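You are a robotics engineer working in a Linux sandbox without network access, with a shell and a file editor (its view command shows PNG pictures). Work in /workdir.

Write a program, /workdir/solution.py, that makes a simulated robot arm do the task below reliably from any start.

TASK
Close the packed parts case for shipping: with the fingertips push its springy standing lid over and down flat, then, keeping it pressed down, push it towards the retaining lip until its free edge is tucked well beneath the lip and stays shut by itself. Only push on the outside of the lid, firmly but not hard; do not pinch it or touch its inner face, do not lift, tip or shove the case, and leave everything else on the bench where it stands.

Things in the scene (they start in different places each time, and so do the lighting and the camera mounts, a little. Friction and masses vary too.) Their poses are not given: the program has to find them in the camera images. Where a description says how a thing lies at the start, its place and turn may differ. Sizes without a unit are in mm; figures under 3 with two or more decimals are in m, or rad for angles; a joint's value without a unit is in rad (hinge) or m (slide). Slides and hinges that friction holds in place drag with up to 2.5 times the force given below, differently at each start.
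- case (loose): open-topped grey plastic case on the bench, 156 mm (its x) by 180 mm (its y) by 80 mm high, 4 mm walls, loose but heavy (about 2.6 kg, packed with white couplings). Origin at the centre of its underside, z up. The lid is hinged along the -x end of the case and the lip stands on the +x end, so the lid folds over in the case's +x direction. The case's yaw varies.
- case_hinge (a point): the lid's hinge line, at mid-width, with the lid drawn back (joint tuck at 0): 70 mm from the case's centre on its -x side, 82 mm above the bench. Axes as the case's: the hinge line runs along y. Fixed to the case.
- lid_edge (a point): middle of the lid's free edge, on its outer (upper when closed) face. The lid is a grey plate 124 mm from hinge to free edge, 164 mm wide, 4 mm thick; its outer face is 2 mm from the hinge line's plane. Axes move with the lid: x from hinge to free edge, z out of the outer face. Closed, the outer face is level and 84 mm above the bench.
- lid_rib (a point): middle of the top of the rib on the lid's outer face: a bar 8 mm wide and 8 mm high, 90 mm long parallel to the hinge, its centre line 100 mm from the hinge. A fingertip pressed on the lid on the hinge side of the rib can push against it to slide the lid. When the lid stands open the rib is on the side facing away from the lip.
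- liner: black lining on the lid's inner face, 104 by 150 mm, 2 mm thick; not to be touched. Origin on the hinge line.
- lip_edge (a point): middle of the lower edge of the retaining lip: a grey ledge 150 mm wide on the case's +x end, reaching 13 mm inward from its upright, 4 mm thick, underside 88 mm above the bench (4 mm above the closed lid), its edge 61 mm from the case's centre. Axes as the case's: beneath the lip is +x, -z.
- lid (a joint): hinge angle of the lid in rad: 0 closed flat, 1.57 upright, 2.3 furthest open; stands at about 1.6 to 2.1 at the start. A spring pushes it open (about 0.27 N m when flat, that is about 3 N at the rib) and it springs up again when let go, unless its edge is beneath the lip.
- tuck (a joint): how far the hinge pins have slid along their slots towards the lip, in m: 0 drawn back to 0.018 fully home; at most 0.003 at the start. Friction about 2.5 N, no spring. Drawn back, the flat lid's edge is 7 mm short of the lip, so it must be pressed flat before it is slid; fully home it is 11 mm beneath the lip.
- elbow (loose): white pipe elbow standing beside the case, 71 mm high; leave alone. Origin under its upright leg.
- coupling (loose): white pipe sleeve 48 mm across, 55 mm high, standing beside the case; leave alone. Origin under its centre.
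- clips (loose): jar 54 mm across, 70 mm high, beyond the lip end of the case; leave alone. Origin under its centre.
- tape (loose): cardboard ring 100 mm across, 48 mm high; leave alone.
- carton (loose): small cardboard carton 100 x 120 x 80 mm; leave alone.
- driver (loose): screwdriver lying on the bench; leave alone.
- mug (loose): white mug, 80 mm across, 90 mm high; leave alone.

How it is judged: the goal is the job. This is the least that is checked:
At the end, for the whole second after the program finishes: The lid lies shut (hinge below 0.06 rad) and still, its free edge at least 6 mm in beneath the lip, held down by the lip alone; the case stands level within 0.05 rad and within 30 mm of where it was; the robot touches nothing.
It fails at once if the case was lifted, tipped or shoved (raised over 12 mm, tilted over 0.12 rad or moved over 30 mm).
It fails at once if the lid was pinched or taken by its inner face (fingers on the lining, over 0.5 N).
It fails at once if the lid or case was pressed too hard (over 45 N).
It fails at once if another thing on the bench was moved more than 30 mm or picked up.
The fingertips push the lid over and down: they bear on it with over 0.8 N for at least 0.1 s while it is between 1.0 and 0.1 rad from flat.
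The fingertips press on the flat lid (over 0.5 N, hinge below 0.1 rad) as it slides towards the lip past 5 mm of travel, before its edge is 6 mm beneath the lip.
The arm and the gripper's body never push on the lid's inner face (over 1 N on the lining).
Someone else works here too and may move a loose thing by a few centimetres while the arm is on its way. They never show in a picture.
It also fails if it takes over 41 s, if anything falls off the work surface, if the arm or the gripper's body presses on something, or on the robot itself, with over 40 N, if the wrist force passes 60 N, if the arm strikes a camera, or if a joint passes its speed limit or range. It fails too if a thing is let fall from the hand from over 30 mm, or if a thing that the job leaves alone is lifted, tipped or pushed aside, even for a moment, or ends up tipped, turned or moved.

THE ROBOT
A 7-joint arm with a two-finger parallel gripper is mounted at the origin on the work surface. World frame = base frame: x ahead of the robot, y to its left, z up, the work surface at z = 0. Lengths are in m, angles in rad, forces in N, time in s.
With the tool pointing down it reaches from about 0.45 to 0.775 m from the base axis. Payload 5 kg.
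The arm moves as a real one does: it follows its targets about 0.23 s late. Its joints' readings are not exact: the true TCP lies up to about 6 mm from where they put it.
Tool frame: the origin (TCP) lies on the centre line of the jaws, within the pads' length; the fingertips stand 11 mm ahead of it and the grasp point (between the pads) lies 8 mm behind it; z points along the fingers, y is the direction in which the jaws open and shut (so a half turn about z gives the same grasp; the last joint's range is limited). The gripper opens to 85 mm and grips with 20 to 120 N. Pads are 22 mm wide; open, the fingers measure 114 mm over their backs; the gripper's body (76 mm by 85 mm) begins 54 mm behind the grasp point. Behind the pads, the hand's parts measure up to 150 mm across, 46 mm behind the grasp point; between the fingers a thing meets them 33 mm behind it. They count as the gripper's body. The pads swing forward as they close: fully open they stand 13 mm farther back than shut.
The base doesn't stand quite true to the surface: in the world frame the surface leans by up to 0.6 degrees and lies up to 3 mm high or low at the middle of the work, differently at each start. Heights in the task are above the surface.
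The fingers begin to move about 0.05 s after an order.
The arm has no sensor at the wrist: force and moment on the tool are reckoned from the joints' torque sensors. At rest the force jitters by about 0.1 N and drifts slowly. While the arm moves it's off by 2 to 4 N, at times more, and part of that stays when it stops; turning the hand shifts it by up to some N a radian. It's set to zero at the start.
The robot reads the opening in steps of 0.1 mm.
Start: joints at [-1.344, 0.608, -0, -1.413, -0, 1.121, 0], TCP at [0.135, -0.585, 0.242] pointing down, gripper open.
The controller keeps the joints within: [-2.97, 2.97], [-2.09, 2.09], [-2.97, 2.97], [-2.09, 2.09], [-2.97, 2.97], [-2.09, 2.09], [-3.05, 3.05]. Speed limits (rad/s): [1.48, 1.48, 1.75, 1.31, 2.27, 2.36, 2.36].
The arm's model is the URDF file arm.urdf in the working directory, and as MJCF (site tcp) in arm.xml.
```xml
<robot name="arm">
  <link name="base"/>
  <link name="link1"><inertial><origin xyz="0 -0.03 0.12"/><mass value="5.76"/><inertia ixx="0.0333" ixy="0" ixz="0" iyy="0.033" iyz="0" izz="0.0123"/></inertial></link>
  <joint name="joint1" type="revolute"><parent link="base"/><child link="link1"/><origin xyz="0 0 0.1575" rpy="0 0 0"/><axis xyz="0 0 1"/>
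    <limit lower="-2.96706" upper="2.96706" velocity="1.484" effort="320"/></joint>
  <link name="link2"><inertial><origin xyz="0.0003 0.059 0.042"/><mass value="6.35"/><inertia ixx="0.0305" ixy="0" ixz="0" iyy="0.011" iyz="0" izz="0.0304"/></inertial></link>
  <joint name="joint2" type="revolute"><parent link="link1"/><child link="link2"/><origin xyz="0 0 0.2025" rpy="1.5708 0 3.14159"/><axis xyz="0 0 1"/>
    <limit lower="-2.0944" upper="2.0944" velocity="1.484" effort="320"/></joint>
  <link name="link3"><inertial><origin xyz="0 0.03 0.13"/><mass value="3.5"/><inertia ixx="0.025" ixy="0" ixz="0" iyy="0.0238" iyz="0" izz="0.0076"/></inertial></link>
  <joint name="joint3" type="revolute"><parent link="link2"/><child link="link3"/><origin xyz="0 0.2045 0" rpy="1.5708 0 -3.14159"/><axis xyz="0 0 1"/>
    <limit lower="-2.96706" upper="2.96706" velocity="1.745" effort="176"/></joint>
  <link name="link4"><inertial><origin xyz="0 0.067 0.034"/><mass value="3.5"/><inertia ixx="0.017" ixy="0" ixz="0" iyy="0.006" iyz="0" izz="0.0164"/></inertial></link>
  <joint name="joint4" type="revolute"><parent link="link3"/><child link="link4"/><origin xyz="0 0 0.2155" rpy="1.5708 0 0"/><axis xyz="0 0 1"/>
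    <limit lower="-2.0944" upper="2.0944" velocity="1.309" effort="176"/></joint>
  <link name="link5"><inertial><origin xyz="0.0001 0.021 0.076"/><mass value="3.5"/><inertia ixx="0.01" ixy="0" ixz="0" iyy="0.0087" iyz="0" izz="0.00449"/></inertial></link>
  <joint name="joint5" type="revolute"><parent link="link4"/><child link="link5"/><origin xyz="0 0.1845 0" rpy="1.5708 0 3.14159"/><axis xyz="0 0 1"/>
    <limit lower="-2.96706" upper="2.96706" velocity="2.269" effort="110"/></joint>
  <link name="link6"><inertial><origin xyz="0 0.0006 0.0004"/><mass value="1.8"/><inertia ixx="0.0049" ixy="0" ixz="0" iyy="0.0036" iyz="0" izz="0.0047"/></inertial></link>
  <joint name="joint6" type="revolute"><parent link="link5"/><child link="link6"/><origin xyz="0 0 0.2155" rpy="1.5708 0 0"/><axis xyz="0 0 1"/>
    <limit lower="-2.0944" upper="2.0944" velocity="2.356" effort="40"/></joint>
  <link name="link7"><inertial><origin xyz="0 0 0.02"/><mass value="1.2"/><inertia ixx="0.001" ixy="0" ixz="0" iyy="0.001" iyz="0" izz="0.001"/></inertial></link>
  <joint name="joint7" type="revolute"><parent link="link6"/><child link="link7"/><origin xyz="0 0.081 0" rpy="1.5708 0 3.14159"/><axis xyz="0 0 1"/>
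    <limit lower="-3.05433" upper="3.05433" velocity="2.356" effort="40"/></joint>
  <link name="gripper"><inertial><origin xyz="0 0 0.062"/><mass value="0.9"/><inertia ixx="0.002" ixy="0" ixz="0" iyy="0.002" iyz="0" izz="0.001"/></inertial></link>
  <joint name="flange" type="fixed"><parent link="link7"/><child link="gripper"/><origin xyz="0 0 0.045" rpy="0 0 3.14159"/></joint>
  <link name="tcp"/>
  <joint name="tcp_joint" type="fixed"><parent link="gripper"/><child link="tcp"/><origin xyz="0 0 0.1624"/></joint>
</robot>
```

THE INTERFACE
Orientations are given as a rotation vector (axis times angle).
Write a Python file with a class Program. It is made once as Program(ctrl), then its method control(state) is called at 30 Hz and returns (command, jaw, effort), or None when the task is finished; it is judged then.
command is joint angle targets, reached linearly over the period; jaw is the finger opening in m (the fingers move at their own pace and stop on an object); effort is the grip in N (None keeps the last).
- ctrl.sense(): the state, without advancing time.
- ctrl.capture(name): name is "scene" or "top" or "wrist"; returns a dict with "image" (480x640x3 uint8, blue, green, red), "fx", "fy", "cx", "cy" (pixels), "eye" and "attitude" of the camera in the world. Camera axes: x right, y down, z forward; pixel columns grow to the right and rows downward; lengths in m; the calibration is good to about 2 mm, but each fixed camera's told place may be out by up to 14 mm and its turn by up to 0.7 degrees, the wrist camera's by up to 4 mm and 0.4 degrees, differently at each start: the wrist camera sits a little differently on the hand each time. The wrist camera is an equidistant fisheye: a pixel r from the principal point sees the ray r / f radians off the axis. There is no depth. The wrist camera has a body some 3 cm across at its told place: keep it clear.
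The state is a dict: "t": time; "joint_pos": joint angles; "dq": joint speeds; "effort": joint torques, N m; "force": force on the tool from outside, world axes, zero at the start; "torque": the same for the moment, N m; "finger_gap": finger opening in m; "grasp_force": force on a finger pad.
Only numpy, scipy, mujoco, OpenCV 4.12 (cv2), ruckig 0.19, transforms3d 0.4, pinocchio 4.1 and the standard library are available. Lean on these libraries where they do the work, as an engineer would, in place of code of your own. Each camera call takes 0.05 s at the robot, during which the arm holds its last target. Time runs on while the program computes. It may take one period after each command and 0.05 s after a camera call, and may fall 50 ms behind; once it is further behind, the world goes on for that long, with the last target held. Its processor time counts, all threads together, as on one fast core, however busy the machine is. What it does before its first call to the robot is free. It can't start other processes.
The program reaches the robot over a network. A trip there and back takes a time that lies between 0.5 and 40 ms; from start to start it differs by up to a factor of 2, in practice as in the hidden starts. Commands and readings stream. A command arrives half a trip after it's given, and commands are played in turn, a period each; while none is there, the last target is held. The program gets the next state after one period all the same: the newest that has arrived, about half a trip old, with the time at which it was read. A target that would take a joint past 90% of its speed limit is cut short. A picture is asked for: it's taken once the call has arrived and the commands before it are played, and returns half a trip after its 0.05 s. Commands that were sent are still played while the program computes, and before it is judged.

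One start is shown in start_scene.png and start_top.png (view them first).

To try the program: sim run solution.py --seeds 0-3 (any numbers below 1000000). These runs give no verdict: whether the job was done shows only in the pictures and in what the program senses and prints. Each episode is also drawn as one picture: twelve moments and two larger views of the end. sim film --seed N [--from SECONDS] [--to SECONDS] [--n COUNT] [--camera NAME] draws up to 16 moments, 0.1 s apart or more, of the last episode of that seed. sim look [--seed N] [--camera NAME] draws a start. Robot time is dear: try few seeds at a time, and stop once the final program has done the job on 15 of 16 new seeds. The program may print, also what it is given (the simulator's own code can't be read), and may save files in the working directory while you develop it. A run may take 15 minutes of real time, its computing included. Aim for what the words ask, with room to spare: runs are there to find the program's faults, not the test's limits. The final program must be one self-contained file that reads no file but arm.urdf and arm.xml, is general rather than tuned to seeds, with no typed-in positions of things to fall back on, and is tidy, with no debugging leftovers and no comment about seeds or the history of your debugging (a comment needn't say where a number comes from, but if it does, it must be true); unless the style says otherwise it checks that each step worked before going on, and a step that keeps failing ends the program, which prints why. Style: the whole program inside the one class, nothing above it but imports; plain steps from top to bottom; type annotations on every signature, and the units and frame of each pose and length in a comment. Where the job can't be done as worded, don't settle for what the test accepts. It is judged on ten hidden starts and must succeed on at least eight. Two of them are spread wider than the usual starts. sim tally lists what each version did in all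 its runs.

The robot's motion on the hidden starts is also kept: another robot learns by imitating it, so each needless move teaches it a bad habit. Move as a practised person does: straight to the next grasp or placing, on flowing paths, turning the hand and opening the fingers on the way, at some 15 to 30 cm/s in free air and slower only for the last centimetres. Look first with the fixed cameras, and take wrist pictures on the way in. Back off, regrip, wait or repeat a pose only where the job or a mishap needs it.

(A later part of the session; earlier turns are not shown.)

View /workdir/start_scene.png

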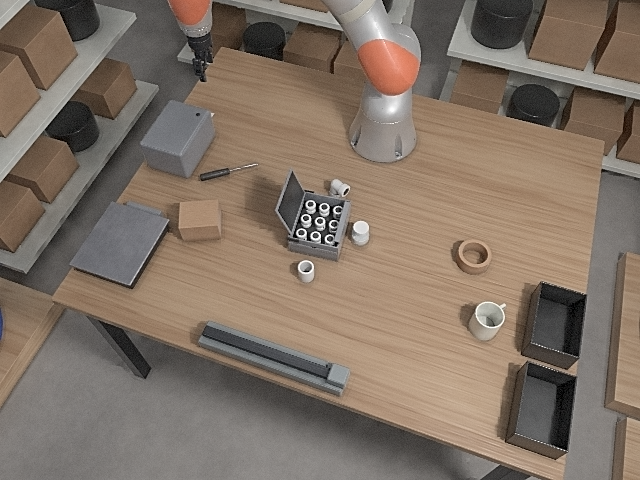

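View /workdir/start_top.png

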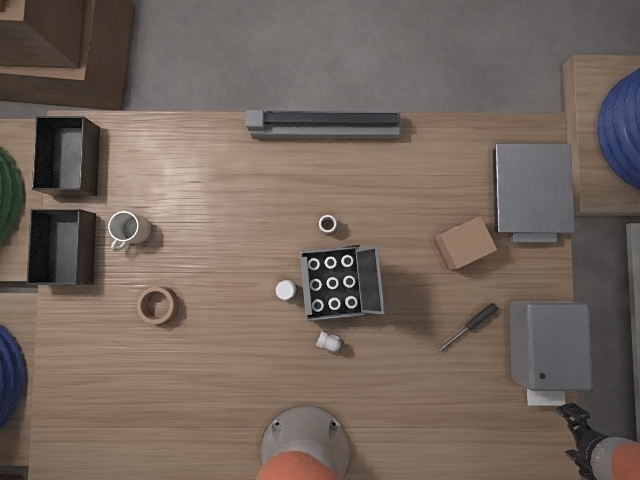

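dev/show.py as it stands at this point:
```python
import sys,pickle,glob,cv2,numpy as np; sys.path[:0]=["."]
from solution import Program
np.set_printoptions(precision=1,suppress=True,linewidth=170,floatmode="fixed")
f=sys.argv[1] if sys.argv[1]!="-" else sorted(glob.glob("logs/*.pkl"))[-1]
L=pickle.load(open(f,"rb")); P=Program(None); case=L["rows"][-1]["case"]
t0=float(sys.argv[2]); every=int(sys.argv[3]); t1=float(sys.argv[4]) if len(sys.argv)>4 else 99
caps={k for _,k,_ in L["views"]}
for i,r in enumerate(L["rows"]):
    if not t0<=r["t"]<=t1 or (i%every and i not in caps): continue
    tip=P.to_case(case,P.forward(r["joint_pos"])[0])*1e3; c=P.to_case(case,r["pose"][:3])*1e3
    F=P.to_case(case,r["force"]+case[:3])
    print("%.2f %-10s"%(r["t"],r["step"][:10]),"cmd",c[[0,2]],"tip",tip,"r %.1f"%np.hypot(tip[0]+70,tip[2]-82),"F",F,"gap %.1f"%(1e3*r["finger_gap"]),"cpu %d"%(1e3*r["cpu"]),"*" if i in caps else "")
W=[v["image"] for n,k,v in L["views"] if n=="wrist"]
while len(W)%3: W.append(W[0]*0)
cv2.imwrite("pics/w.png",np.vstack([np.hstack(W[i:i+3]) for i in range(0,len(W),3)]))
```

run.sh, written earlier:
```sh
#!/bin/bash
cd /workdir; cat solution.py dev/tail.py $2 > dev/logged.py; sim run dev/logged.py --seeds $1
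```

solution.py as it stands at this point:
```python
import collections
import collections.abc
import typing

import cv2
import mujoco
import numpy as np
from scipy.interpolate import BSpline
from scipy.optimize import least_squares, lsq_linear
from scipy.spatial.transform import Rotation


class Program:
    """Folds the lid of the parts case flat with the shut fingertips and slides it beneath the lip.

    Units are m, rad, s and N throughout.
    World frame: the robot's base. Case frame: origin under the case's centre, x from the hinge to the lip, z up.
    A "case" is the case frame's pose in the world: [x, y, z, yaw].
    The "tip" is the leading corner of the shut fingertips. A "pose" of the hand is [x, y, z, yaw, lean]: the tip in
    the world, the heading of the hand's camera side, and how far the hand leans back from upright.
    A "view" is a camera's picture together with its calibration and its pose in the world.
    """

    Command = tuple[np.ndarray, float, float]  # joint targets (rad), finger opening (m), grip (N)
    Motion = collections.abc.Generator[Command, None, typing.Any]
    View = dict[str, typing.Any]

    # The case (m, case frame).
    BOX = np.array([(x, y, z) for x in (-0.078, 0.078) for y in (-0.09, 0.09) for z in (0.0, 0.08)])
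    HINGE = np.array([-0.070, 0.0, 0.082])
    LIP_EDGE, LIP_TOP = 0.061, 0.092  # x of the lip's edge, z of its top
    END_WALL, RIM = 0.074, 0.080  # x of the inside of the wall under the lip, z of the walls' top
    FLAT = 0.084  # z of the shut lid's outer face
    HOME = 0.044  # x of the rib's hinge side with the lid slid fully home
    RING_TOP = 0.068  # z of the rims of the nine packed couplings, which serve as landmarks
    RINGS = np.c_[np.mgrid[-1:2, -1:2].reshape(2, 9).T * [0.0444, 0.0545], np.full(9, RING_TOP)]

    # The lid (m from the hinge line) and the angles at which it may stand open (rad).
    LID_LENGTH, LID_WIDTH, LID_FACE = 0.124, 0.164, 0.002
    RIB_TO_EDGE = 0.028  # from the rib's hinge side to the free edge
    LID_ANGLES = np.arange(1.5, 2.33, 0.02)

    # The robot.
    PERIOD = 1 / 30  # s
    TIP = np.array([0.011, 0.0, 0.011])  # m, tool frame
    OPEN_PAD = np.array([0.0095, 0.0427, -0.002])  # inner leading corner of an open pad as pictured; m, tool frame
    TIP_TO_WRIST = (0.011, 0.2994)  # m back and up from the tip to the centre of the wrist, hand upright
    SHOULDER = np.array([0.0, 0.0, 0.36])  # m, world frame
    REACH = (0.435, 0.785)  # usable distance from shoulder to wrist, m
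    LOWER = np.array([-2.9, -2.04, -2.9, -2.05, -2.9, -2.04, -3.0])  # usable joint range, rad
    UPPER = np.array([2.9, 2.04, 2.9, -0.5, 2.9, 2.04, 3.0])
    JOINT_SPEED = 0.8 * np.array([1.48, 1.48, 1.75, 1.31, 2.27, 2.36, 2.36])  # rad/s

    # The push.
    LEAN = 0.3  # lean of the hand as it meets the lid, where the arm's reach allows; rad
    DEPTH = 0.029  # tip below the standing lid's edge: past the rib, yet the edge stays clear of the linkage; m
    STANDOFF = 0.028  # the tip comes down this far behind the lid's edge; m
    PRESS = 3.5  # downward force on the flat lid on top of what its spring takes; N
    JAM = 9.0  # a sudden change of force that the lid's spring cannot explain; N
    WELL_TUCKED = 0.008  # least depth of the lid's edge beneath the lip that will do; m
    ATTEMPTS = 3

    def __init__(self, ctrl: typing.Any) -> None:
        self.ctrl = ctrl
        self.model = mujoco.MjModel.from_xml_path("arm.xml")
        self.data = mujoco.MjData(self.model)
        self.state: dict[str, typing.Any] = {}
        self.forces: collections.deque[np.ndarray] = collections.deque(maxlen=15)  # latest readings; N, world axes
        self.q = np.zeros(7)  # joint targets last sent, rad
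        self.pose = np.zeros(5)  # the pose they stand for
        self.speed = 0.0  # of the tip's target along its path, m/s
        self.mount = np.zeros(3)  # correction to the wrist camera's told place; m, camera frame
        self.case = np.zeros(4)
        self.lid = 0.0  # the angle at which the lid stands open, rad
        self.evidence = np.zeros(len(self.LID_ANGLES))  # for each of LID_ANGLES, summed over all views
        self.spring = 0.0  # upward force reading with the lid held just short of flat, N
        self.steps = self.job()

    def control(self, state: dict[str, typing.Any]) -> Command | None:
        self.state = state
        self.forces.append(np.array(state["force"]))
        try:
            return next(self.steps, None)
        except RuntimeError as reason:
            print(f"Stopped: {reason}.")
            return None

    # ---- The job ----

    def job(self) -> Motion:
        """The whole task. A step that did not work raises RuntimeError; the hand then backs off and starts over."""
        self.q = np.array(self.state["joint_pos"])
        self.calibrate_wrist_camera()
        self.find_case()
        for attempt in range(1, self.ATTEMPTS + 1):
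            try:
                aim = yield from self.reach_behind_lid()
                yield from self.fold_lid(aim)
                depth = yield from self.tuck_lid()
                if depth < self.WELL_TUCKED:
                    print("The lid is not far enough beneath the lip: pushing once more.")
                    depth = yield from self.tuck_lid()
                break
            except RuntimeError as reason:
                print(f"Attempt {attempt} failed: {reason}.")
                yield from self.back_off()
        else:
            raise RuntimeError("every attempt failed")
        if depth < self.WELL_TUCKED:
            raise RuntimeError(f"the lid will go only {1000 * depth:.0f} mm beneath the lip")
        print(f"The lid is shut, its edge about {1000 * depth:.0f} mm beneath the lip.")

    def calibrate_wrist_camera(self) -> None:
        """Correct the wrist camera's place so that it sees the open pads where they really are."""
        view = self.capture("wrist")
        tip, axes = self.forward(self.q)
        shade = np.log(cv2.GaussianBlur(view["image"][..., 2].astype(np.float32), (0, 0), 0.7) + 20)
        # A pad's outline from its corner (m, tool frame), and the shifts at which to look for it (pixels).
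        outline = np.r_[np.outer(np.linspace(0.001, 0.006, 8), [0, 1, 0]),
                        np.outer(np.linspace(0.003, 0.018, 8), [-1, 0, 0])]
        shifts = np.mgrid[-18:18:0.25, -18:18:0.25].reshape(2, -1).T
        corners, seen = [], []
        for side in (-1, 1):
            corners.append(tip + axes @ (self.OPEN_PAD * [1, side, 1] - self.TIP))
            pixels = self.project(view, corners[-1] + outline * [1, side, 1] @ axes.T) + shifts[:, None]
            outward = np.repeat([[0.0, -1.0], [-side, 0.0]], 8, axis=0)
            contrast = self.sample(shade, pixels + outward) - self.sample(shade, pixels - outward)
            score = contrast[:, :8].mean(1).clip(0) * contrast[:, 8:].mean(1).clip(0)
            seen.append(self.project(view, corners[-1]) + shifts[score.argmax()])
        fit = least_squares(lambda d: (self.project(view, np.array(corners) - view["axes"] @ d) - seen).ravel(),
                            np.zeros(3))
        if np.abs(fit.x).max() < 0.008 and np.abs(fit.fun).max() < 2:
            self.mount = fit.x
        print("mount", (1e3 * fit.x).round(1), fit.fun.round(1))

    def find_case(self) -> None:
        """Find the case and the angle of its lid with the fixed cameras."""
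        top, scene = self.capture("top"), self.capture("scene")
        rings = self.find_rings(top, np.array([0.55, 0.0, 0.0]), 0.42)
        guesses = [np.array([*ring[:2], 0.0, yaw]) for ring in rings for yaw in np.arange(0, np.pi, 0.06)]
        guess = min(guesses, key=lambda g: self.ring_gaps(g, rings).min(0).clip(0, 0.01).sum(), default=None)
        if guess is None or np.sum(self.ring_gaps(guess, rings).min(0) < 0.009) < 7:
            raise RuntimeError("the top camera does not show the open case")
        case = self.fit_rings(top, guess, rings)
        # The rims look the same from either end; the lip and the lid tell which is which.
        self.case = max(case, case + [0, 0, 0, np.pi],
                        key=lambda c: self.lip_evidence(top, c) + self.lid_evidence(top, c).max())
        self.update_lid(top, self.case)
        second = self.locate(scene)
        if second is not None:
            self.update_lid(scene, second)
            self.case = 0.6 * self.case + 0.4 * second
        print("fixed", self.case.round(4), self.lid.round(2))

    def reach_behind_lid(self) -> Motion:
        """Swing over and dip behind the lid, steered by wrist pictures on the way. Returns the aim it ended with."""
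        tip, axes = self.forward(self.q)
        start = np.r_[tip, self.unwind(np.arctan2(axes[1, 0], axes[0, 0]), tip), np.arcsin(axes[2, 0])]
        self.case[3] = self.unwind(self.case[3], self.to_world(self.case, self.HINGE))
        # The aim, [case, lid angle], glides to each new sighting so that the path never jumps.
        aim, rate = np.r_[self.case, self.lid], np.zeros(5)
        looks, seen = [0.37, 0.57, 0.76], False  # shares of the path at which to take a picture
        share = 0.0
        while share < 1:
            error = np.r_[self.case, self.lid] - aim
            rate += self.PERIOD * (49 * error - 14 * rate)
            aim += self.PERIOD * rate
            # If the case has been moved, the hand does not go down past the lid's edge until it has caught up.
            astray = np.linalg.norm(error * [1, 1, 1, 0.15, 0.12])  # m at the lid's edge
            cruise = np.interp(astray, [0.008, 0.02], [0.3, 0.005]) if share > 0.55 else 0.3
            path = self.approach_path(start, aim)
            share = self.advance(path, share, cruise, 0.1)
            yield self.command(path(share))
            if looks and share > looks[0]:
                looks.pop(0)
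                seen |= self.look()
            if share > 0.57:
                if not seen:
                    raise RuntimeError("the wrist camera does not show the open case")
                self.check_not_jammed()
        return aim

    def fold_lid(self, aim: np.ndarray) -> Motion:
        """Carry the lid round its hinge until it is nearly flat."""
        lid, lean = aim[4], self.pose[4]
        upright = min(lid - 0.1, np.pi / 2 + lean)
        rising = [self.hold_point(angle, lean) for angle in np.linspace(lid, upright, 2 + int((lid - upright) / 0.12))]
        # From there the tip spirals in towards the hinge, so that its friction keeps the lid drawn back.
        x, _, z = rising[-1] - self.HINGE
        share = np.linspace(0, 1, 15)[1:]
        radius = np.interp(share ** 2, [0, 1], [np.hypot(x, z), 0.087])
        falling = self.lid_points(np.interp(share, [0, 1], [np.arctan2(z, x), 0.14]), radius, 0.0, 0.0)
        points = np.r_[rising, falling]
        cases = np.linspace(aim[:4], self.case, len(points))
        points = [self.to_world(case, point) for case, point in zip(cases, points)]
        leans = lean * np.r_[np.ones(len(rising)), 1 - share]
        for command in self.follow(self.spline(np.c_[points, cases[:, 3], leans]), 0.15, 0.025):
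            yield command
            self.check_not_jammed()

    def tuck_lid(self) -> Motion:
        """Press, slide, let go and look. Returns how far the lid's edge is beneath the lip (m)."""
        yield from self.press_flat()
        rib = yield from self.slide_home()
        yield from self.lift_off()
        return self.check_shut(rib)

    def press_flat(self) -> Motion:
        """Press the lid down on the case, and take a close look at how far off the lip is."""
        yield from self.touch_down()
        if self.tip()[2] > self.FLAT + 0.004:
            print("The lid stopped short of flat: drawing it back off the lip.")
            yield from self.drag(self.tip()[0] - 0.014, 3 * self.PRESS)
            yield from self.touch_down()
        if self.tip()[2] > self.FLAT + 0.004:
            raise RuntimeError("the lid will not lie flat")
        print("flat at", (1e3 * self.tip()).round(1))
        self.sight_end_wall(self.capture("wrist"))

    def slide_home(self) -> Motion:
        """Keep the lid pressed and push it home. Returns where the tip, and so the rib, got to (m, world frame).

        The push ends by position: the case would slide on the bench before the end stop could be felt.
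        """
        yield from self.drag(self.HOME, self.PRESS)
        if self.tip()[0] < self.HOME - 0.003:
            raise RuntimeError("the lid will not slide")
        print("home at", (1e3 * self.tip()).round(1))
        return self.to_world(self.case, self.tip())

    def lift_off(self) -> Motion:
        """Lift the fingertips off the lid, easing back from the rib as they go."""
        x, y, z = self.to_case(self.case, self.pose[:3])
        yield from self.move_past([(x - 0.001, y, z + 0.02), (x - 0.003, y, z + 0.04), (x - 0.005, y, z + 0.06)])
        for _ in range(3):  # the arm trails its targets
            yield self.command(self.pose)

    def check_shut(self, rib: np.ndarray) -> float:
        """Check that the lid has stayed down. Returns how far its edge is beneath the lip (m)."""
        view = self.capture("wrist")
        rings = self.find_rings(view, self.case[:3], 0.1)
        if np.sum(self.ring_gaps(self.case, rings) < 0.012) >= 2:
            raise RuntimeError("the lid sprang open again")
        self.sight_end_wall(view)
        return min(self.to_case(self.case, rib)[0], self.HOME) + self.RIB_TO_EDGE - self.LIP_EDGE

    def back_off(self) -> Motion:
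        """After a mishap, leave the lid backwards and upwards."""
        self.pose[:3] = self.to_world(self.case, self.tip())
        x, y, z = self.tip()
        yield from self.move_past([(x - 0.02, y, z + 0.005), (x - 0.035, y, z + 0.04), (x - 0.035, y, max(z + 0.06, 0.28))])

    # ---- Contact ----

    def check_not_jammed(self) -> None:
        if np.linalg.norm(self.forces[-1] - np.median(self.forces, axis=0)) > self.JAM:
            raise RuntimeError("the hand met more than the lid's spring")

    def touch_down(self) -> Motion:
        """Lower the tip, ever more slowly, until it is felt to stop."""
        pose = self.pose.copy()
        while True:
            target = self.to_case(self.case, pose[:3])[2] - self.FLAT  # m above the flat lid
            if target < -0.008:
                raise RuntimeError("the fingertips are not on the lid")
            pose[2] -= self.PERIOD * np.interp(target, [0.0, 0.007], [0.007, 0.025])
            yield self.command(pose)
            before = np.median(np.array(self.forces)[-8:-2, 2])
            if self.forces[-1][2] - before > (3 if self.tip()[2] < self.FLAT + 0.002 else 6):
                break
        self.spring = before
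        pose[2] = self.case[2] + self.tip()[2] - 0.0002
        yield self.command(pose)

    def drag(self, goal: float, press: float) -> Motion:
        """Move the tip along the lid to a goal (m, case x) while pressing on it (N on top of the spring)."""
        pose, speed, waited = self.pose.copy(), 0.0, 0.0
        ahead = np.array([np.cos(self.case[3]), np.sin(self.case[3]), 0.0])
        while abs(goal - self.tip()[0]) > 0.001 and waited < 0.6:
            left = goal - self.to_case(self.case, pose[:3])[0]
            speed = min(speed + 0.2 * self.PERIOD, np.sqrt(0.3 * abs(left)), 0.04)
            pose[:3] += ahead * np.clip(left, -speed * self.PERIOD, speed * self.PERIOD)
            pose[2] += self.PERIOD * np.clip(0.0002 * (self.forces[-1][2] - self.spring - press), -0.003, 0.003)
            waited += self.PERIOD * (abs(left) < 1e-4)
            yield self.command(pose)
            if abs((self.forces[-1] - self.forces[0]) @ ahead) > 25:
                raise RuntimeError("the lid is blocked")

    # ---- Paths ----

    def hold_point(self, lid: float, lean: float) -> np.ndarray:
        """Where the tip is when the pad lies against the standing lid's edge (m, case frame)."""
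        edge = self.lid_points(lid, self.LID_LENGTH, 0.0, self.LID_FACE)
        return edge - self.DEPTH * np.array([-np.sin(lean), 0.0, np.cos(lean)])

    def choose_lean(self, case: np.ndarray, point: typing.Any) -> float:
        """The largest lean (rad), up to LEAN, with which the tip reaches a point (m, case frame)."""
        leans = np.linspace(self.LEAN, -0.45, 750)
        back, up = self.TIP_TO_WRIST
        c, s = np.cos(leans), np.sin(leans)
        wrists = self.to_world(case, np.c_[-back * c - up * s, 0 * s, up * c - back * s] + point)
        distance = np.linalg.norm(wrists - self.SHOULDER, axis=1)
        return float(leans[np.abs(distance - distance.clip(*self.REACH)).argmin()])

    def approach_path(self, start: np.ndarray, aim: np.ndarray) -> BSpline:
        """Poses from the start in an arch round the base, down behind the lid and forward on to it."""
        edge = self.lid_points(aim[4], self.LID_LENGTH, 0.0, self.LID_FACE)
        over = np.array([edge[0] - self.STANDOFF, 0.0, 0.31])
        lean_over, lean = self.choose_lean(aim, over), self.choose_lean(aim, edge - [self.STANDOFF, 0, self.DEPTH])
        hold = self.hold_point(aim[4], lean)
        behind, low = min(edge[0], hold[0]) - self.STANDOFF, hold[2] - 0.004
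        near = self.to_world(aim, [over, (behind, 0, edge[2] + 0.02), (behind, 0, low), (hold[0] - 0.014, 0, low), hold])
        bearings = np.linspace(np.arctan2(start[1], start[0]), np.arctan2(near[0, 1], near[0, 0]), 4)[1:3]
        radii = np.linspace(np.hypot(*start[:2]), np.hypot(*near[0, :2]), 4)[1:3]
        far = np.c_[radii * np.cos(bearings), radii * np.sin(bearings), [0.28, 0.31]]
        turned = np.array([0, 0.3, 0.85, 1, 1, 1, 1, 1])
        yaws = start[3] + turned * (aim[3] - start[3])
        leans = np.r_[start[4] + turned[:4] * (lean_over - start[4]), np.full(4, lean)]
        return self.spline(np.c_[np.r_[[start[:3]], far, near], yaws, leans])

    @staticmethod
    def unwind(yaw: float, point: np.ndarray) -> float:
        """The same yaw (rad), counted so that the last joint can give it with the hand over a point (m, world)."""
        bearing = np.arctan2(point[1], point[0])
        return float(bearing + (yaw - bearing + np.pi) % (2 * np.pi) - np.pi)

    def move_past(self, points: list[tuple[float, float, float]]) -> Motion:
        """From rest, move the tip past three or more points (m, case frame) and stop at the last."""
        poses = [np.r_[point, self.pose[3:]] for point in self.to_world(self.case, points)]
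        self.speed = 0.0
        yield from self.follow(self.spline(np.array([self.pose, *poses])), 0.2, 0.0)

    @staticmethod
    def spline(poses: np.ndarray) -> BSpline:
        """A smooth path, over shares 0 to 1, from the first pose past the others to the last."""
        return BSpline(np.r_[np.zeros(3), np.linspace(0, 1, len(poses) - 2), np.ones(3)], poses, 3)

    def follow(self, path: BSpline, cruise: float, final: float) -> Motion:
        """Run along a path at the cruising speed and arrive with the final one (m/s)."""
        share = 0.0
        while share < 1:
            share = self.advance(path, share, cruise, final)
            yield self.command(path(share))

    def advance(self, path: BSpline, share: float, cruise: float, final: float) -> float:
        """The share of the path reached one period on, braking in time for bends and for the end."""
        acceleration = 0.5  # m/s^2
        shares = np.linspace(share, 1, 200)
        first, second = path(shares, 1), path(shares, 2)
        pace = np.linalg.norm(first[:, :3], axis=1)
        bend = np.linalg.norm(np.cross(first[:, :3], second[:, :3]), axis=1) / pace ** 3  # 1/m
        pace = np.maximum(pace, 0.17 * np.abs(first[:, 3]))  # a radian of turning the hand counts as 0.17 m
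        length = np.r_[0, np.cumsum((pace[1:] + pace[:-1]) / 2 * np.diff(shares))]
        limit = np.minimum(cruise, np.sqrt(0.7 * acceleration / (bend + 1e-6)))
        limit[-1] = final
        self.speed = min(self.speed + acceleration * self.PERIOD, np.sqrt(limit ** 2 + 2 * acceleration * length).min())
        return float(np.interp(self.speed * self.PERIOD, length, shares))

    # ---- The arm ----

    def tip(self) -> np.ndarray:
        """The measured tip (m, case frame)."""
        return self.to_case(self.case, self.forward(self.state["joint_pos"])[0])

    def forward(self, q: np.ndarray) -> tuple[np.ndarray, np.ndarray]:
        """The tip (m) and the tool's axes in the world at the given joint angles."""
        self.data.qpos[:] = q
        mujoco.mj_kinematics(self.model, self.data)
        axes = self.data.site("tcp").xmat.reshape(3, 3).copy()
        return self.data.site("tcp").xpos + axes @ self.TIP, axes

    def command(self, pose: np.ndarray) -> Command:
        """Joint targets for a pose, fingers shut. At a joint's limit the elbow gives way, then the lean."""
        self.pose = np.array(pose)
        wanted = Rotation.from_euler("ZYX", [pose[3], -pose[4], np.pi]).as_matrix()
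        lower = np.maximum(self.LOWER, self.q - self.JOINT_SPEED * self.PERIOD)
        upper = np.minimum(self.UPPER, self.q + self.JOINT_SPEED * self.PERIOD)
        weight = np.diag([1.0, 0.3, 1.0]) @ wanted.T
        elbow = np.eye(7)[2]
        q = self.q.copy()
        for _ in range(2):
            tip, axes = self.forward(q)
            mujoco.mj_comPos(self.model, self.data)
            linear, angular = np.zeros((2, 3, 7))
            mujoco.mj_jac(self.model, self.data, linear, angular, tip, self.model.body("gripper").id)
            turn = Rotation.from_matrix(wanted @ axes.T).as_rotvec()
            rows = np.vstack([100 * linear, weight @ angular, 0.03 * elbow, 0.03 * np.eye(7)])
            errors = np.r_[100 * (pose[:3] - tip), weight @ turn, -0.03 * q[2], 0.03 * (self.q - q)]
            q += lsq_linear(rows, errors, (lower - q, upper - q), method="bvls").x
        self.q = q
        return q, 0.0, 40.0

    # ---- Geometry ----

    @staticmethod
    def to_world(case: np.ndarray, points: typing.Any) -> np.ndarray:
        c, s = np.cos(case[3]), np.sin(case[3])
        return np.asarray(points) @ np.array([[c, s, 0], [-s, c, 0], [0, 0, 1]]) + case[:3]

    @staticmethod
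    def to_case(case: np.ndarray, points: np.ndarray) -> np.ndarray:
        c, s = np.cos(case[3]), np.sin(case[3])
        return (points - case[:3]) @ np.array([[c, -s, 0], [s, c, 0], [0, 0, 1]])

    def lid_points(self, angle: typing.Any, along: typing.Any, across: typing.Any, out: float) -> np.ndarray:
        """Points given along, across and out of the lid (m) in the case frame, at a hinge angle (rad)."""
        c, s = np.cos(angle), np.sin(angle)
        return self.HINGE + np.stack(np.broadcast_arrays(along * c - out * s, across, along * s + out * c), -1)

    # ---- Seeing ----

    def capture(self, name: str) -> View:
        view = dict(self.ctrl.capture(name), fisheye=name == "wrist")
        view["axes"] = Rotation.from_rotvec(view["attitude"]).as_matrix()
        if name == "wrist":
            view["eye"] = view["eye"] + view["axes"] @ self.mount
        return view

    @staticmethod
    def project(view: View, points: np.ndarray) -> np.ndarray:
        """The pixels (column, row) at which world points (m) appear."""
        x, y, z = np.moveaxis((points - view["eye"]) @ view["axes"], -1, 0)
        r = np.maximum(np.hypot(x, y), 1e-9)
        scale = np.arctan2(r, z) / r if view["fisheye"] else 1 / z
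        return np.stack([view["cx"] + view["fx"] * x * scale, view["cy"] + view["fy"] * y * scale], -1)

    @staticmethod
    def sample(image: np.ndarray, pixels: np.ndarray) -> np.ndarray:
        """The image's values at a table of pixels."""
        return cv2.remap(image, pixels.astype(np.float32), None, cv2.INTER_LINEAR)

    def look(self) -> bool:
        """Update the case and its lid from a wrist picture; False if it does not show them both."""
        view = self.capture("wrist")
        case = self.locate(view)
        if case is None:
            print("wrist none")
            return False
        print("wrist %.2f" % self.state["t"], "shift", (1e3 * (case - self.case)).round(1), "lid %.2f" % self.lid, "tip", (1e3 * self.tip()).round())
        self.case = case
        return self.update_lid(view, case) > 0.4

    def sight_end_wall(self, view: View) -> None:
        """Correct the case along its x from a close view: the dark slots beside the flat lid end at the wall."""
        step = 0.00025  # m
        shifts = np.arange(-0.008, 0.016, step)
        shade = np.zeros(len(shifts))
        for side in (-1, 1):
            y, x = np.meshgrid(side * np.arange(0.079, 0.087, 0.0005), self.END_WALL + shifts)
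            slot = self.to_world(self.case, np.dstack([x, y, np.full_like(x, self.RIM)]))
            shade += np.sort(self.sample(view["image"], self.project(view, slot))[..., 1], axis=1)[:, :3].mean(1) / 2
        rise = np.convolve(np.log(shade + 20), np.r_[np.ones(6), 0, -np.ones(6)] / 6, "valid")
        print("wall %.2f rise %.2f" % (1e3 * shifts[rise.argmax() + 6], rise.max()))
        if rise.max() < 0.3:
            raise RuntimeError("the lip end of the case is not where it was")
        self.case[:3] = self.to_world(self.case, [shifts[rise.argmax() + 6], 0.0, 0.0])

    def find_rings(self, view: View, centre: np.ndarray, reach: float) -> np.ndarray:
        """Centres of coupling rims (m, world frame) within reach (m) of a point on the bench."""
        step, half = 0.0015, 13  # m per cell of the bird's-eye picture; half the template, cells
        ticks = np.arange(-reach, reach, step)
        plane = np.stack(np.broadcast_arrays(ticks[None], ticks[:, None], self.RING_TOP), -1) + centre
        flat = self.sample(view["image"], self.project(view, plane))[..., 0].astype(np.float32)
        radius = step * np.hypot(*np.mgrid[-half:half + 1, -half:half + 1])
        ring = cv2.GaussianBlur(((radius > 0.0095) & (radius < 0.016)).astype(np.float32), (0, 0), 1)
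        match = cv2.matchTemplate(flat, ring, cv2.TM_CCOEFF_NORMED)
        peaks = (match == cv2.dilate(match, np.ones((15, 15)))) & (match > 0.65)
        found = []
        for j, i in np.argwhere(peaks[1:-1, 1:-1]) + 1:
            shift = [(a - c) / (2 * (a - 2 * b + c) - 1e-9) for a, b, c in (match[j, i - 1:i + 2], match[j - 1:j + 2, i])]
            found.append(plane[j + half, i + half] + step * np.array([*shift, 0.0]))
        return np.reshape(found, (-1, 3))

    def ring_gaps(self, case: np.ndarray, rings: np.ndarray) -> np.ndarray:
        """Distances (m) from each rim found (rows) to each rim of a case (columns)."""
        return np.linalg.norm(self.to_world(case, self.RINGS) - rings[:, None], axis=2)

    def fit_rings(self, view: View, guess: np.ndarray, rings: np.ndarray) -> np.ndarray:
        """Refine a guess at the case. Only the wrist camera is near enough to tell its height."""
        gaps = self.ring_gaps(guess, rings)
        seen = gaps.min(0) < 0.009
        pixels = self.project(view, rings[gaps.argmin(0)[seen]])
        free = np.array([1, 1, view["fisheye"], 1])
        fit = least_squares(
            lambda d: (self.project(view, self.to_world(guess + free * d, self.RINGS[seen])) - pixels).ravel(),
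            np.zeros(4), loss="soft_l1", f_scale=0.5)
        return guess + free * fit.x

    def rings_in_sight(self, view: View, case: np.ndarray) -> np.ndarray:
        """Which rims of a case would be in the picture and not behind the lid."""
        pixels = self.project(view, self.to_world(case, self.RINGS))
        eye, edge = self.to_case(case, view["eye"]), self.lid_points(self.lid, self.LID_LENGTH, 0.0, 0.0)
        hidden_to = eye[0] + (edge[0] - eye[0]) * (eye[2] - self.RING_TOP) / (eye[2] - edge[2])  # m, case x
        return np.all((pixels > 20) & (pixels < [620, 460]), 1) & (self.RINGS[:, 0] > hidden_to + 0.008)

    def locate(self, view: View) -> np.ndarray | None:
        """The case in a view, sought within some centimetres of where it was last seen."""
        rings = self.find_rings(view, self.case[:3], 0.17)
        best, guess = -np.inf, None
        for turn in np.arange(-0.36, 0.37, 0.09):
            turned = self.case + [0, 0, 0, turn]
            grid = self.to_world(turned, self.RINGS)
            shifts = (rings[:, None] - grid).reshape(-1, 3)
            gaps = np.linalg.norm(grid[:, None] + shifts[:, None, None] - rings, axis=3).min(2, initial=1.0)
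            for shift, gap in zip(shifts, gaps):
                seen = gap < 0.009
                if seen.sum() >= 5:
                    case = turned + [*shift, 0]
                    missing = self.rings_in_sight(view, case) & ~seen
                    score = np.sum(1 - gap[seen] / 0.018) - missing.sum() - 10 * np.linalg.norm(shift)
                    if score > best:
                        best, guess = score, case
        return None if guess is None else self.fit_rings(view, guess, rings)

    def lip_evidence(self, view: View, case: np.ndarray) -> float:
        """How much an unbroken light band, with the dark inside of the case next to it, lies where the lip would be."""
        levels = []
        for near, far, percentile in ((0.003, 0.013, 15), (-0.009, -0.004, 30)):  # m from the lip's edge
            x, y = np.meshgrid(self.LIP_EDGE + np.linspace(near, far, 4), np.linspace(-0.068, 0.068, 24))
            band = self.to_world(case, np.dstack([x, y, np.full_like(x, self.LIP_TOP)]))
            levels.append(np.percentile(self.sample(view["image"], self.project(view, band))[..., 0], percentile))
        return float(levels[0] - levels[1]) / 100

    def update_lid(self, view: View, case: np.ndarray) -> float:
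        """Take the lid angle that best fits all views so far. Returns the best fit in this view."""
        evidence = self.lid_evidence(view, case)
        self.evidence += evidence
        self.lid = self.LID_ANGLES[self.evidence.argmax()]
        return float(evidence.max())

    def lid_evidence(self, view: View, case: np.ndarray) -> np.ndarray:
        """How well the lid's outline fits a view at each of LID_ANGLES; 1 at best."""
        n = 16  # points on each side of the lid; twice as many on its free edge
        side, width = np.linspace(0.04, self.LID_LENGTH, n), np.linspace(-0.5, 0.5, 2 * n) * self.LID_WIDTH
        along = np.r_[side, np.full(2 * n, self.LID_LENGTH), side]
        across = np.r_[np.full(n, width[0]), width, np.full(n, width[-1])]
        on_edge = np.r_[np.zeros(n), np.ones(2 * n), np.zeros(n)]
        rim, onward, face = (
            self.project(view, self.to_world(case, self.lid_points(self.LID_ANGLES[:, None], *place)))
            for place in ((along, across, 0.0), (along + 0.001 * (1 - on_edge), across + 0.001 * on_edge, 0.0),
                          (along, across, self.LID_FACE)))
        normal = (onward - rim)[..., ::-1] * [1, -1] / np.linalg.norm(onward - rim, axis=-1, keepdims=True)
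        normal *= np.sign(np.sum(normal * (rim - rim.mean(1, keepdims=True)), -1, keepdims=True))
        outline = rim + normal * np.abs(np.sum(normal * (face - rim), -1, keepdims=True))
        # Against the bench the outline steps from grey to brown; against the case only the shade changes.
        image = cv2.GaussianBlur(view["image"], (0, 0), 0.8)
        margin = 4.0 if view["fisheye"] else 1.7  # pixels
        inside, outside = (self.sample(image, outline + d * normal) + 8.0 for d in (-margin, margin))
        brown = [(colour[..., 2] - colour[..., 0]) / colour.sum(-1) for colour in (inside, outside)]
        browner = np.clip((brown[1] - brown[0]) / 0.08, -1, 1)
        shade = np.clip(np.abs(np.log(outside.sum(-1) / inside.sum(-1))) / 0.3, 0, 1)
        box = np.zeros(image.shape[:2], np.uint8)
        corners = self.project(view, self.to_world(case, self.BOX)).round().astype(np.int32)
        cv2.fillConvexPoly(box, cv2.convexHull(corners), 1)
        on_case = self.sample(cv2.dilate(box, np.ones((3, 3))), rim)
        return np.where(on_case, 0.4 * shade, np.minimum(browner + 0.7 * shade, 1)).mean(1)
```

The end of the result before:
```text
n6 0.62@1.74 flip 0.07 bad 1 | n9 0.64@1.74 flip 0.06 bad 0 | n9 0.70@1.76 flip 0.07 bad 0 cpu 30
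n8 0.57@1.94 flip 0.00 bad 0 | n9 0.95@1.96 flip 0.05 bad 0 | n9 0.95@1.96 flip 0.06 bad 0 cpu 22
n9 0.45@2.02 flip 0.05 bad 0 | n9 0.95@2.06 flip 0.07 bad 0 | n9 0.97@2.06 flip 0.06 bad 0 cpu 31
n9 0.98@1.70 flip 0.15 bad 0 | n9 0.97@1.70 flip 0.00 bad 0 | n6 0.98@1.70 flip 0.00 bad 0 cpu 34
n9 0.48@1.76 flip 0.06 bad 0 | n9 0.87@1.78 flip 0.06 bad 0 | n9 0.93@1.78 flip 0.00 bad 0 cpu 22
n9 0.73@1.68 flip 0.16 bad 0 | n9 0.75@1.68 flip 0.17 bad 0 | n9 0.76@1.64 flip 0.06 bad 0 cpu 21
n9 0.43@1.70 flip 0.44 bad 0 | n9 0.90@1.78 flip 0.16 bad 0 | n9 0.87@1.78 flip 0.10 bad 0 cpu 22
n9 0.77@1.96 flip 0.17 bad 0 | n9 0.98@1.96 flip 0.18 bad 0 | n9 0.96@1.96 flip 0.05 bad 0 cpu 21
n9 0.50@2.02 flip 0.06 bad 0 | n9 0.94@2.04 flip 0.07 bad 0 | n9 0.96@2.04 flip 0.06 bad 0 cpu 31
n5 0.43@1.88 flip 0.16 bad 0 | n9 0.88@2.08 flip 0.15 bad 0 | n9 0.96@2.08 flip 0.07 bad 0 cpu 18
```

```bash
cd /workdir; cat > dev/inj_move.py <<'E'
    n_look = 0
    def find_case(self):
        Base.find_case(self); self.case[:3] = self.to_world(self.case, [0.045, 0.02, 0])
    def look(self):
        self.n_look += 1
        if self.n_look == 1: return True
        return Base.look(self)
E
cat > dev/inj_lip.py <<'E'
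    once = True
    def fold_lid(self, aim):
        real = self.case.copy()
        if self.once: self.case[:3] = self.to_world(self.case, [0.012, 0, 0]); self.lid_points0 = self.lid_points
        g = Base.fold_lid(self, aim)
        for c in g:
            p = self.pose.copy(); h = self.to_case(real, p[:3])[2]
            yield c
        self.case = real; self.once = False
E
cat > dev/inj_short.py <<'E'
    shorts = [0.022, 0.007]
    def slide_home(self):
        if not self.shorts: return (yield from Base.slide_home(self))
        yield from self.drag(self.HOME - self.shorts.pop(0), self.PRESS)
        return self.to_world(self.case, self.tip())
E
dev/run.sh 5 dev/inj_move.py;  dev/run.sh 6 dev/inj_lip.py; dev/run.sh 7 dev/inj_short.py
```

```text
seed 5: ran (10.17 s)
  peaks (forces smoothed over 0.04 s; joint_speed as a share of its limit): {'wrist_N': 14.16, 'joint_speed': 0.43}
  printed:
    mount [-0.7  3.9  0.4] [-0.   0.1 -0.  -0.1]
    fixed [0.6687 0.0765 0.     1.4579] 1.64
    wrist 3.65 shift [ 19.6 -42.2   1.4   6. ] lid 1.64 tip [-120.    1.  269.]
    wrist 4.44 shift [-0.2  0.1 -0.5  0.1] lid 1.64 tip [-102.    4.  216.]
    flat at [16.5 -0.2 85.5]
    wall 1.75 rise 1.47
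    home at [43.1 -0.3 86. ]
    wall -0.50 rise 1.60
    The lid is shut, its edge about 11 mm beneath the lip.
    log /workdir/logs/216693408.pkl
seed 5 drawn, picture: /workdir/pics/film_25_5.png
1 run
seed 6: ran (9.21 s)
  peaks (forces smoothed over 0.04 s; joint_speed as a share of its limit): {'wrist_N': 12.67, 'joint_speed': 0.65}
  printed:
    mount [-1.  -0.4  3.7] [ 0.  -0.1  0.   0.1]
    fixed [ 0.5513 -0.1222  0.      2.0901] 1.84
    wrist 2.55 shift [-2.3 -1.5  2.  -2.9] lid 1.84 tip [-180.  102.  306.]
    wrist 3.18 shift [1.5 0.6 1.3 0. ] lid 1.82 tip [-136.    8.  270.]
    wrist 3.55 shift [ 0.1  0.5 -0.6  0. ] lid 1.82 tip [-131.    1.  219.]
    flat at [27.8 -0.2 85.1]
    wall 1.75 rise 0.98
    home at [43.  -0.3 85.5]
    wall -0.75 rise 0.91
    The lid is shut, its edge about 11 mm beneath the lip.
    log /workdir/logs/216708293.pkl
seed 6 drawn, picture: /workdir/pics/film_26_6.png
1 run
seed 7: ran (13.24 s)
  peaks (forces smoothed over 0.04 s; joint_speed as a share of its limit): {'wrist_N': 19.27, 'joint_speed': 0.61}
  printed:
    mount [1.3 0.3 2. ] [ 0.  -0.6  0.   0.6]
    fixed [0.5394 0.0068 0.     1.375 ] 1.88
    wrist 2.41 shift [ 7.6 -8.5  0.5 10. ] lid 1.88 tip [-247.   13.  306.]
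    wrist 3.04 shift [ 1.7  1.5  0.7 -0.6] lid 1.84 tip [-142.    4.  270.]
    wrist 3.41 shift [-0.1  0.8 -0.4  0.5] lid 1.86 tip [-135.    1.  218.]
    flat at [16.3 -0.4 86.2]
    wall 3.50 rise 1.02
    wall -0.75 rise 1.53
    The lid is not far enough beneath the lip: pushing once more.
    flat at [17.9 -0.2 86.3]
    wall 0.50 rise 1.19
    wall -0.75 rise 1.49
    Stopped: the lid will go only 4 mm beneath the lip.
    log /workdir/logs/216724388.pkl
seed 7 drawn, picture: /workdir/pics/film_27_7.png
1 run
```

```bash
cd /workdir; sed -i 's/0.0427, -0.002\]/0.0427, -0.0028]/; s/self.FLAT + 0.004:/self.FLAT + 0.005:/' solution.py
cat > dev/inj_lip.py <<'E'
    once = True
    def command(self, pose):
        if self.once and getattr(self, "folding", False):
            p = self.to_case(self.case, pose[:3]); p[0] += np.interp(p[2], [0.105, 0.135], [0.02, 0.0])
            pose = np.r_[self.to_world(self.case, p), pose[3:]]
        return Base.command(self, pose)
    def fold_lid(self, aim):
        self.folding = True
        yield from Base.fold_lid(self, aim)
        self.once = False
E
cat > dev/inj_short.py <<'E'
    once = True
    def slide_home(self):
        if not self.once: return (yield from Base.slide_home(self))
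        self.once = False
        return self.to_world(self.case, self.tip())
E
cat > dev/inj_jam.py <<'E'
    DEPTH = 0.046
    def back_off(self):
        self.DEPTH = Base.DEPTH; print("tip at guard", self.tip(), self.state["t"])
        yield from Base.back_off(self)
E
dev/run.sh 6 dev/inj_lip.py; dev/run.sh 7 dev/inj_short.py;  dev/run.sh 1 dev/inj_jam.py
```

```text
seed 6: ran (10.41 s)
  peaks (forces smoothed over 0.04 s; joint_speed as a share of its limit): {'wrist_N': 56.67, 'joint_speed': 0.65}
  printed:
    mount [-1.1 -0.2  2.9] [ 0.  -0.1  0.   0.1]
    fixed [ 0.5513 -0.1222  0.      2.0901] 1.84
    wrist 2.55 shift [-2.3 -1.7  2.7 -2.9] lid 1.84 tip [-180.  102.  306.]
    wrist 3.18 shift [1.6 0.6 1.2 0.1] lid 1.82 tip [-136.    8.  270.]
    wrist 3.55 shift [ 0.1  0.5 -0.5 -0.1] lid 1.82 tip [-131.    1.  219.]
    The lid stopped short of flat: drawing it back off the lip.
    flat at [20.7 -0.1 84.7]
    wall 2.50 rise 0.99
    home at [43.  -0.2 85.1]
    wall -0.75 rise 0.93
    The lid is shut, its edge about 11 mm beneath the lip.
    log /workdir/logs/216765173.pkl
seed 6 drawn, picture: /workdir/pics/film_28_6.png
1 run
seed 7: ran (15.34 s)
  peaks (forces smoothed over 0.04 s; joint_speed as a share of its limit): {'wrist_N': 17.26, 'joint_speed': 0.61}
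  printed:
    mount [1.3 0.5 1.1] [ 0.  -0.6  0.   0.6]
    fixed [0.5394 0.0068 0.     1.375 ] 1.88
    wrist 2.41 shift [ 7.5 -8.7  1.5 10.3] lid 1.88 tip [-247.   13.  306.]
    wrist 3.04 shift [ 1.8  1.4  0.6 -1. ] lid 1.84 tip [-142.    4.  270.]
    wrist 3.41 shift [-0.1  0.9 -0.5  0.7] lid 1.86 tip [-135.    1.  218.]
    flat at [16.4 -0.4 85.5]
    wall 3.50 rise 1.05
    Attempt 1 failed: the lid sprang open again.
    wrist 8.68 shift [ 1.3  1.6  0.7 -0.4] lid 1.86 tip [-109.   -1.  303.]
    wrist 9.14 shift [-0.5 -0.   0.1  2. ] lid 1.86 tip [-133.   -0.  277.]
    wrist 9.47 shift [-0.2  0.9 -0.7  1.3] lid 1.86 tip [-135.   -1.  221.]
    flat at [16.4 -0.4 85.5]
    wall 3.50 rise 1.07
    home at [43.1 -0.2 86.2]
    wall -1.00 rise 1.23
    The lid is shut, its edge about 11 mm beneath the lip.
    log /workdir/logs/216784334.pkl
seed 7 drawn, picture: /workdir/pics/film_29_7.png
1 run
seed 1: ran (9.63 s)
  peaks (forces smoothed over 0.04 s; joint_speed as a share of its limit): {'wrist_N': 12.62, 'joint_speed': 0.4}
  printed:
    mount [ 2.7 -1.   0.3] [ 0.  -0.3  0.   0.3]
    fixed [0.652  0.027  0.     0.7908] 2.02
    wrist 2.58 shift [  0.6 -15.    0.9   6.7] lid 2.02 tip [-259.  -57.  306.]
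    wrist 3.23 shift [0.9 1.2 1.1 0. ] lid 2.04 tip [-161.   -2.  265.]
    wrist 3.62 shift [ 0.3  1.  -0.8  1.4] lid 2.04 tip [-156.   -0.  202.]
    flat at [16.  -0.4 84.2]
    wall 3.00 rise 1.09
    home at [43.1 -0.1 84.2]
    wall -0.50 rise 1.12
    The lid is shut, its edge about 11 mm beneath the lip.
    log /workdir/logs/216797355.pkl
seed 1 drawn, picture: /workdir/pics/film_30_1.png
1 run
```

```bash
cd /workdir; python3 dev/show.py logs/216765173.pkl 5.0 1 6.3 | cut -c1-110
```

```text
5.01 fold_lid   cmd [ 33.4 103.3] tip [  0.4  -0.7 137.2] r 89.5 F [-6.8  6.3  0.7] gap 0.0 cpu 1 
5.04 fold_lid   cmd [ 33.9 100.0] tip [  4.6  -0.6 133.0] r 90.4 F [-7.3  4.8  0.9] gap 0.0 cpu 0 
5.08 fold_lid   cmd [34.1 97.4] tip [  8.9  -0.6 128.7] r 91.7 F [-7.0  6.0  1.0] gap 0.0 cpu 0 
5.11 fold_lid   cmd [34.3 95.3] tip [ 13.1  -0.6 124.4] r 93.3 F [-6.7  5.5  1.2] gap -0.0 cpu 0 
5.14 fold_lid   cmd [34.4 94.1] tip [ 17.1  -0.6 120.1] r 95.0 F [-6.1  6.1  0.6] gap -0.0 cpu 0 
5.17 tuck_lid   cmd [34.4 93.3] tip [ 20.5  -0.5 116.0] r 96.7 F [-6.8  4.7  0.4] gap -0.0 cpu 0 
5.21 tuck_lid   cmd [34.4 92.5] tip [ 23.4  -0.5 112.2] r 98.1 F [-6.5  5.6  1.6] gap -0.0 cpu 0 
5.24 tuck_lid   cmd [34.4 91.6] tip [ 25.7  -0.4 108.7] r 99.4 F [-7.2  5.2  1.4] gap 0.0 cpu 0 
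5.28 tuck_lid   cmd [34.4 90.8] tip [ 27.7  -0.4 105.6] r 100.5 F [-6.4  4.9  1.6] gap 0.0 cpu 0 
5.31 tuck_lid   cmd [34.4 90.0] tip [ 29.2  -0.3 103.0] r 101.4 F [-5.5  5.3  2.1] gap 0.0 cpu 0 
5.34 tuck_lid   cmd [34.4 89.2] tip [ 30.3  -0.3 100.7] r 102.1 F [-5.1  5.3  2.9] gap 0.0 cpu 0 
5.38 tuck_lid   cmd [34.4 88.6] tip [31.2 -0.3 98.8] r 102.6 F [-5.1  5.5  3.5] gap 0.0 cpu 0 
5.41 tuck_lid   cmd [34.4 87.9] tip [31.9 -0.2 97.1] r 103.0 F [-5.0  4.6  3.4] gap -0.0 cpu 0 
5.44 tuck_lid   cmd [34.4 87.4] tip [32.5 -0.2 95.6] r 103.3 F [-5.6  4.4  3.8] gap -0.0 cpu 1 
5.47 tuck_lid   cmd [34.4 94.1] tip [32.8 -0.2 94.3] r 103.6 F [-6.6  5.7  9.9] gap -0.0 cpu 0 
5.51 tuck_lid   cmd [34.2 94.2] tip [32.9 -0.3 93.4] r 103.5 F [-5.6 11.9 52.5] gap -0.0 cpu 0 
5.54 tuck_lid   cmd [33.7 94.3] tip [32.8 -0.5 93.0] r 103.4 F [-3.0 17.0 77.3] gap -0.0 cpu 0 
5.58 tuck_lid   cmd [33.1 94.2] tip [32.9 -0.6 92.4] r 103.4 F [-11.5   5.3  -4.4] gap 0.0 cpu 0 
5.61 tuck_lid   cmd [32.2 94.1] tip [33.2 -0.4 91.9] r 103.7 F [-10.9   3.5   6.5] gap 0.0 cpu 0 
5.64 tuck_lid   cmd [31.1 94.0] tip [33.3 -0.4 92.0] r 103.8 F [-11.4   2.9   1.1] gap 0.0 cpu 0 
5.67 tuck_lid   cmd [29.7 94.0] tip [33.3 -0.3 92.2] r 103.8 F [-9.9  2.9  0.9] gap 0.0 cpu 0 
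5.71 tuck_lid   cmd [28.4 93.9] tip [33.3 -0.3 92.6] r 103.8 F [-9.0  3.1  1.7] gap 0.0 cpu 0 
5.74 tuck_lid   cmd [27.1 93.8] tip [33.1 -0.2 92.9] r 103.7 F [-5.5  3.5  2.9] gap 0.0 cpu 0 
5.78 tuck_lid   cmd [25.7 93.8] tip [32.9 -0.2 93.1] r 103.5 F [-2.2  4.3  3.2] gap 0.0 cpu 0 
5.81 tuck_lid   cmd [24.4 93.7] tip [32.5 -0.1 93.3] r 103.2 F [-1.8  5.4  3.4] gap -0.0 cpu 0 
5.84 tuck_lid   cmd [23.1 93.6] tip [31.9 -0.1 93.4] r 102.5 F [-2.0  5.3  3.4] gap -0.0 cpu 0 
5.88 tuck_lid   cmd [21.9 93.6] tip [31.0 -0.1 93.5] r 101.7 F [-2.0  4.9  3.1] gap -0.0 cpu 0 
5.91 tuck_lid   cmd [20.9 93.5] tip [30.1 -0.1 93.6] r 100.7 F [-1.9  4.8  2.9] gap -0.0 cpu 1 
5.94 tuck_lid   cmd [20.1 93.4] tip [29.0 -0.1 93.7] r 99.7 F [-1.9  5.0  2.7] gap -0.0 cpu 1 
5.97 tuck_lid   cmd [19.4 93.4] tip [27.9 -0.0 93.7] r 98.6 F [-1.3  4.7  2.3] gap -0.0 cpu 0 
6.01 tuck_lid   cmd [19.0 93.3] tip [26.7 -0.1 93.7] r 97.4 F [-1.2  5.2  1.8] gap -0.0 cpu 0 
6.04 tuck_lid   cmd [18.9 93.2] tip [25.6 -0.0 93.7] r 96.3 F [-0.9  4.5  2.0] gap -0.0 cpu 0 
6.08 tuck_lid   cmd [18.9 93.1] tip [24.5 -0.0 93.6] r 95.2 F [-1.0  4.4  2.4] gap -0.0 cpu 0 
6.11 tuck_lid   cmd [18.9 93.1] tip [23.5 -0.0 93.6] r 94.2 F [-0.9  4.8  2.6] gap -0.0 cpu 0 
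6.14 tuck_lid   cmd [18.9 93.0] tip [22.6 -0.0 93.5] r 93.3 F [-1.1  4.1  2.8] gap -0.0 cpu 0 
6.17 tuck_lid   cmd [18.9 92.9] tip [21.8 -0.0 93.5] r 92.5 F [-1.4  4.0  2.5] gap -0.0 cpu 0 
6.21 tuck_lid   cmd [18.9 92.9] tip [21.2 -0.0 93.4] r 91.9 F [-1.4  4.0  2.9] gap -0.0 cpu 0 
6.24 tuck_lid   cmd [18.9 92.8] tip [20.7 -0.0 93.4] r 91.4 F [-0.9  3.7  3.0] gap -0.0 cpu 0 
6.28 tuck_lid   cmd [18.9 92.7] tip [20.3 -0.0 93.3] r 91.0 F [-0.7  3.9  3.3] gap -0.0 cpu 0
```

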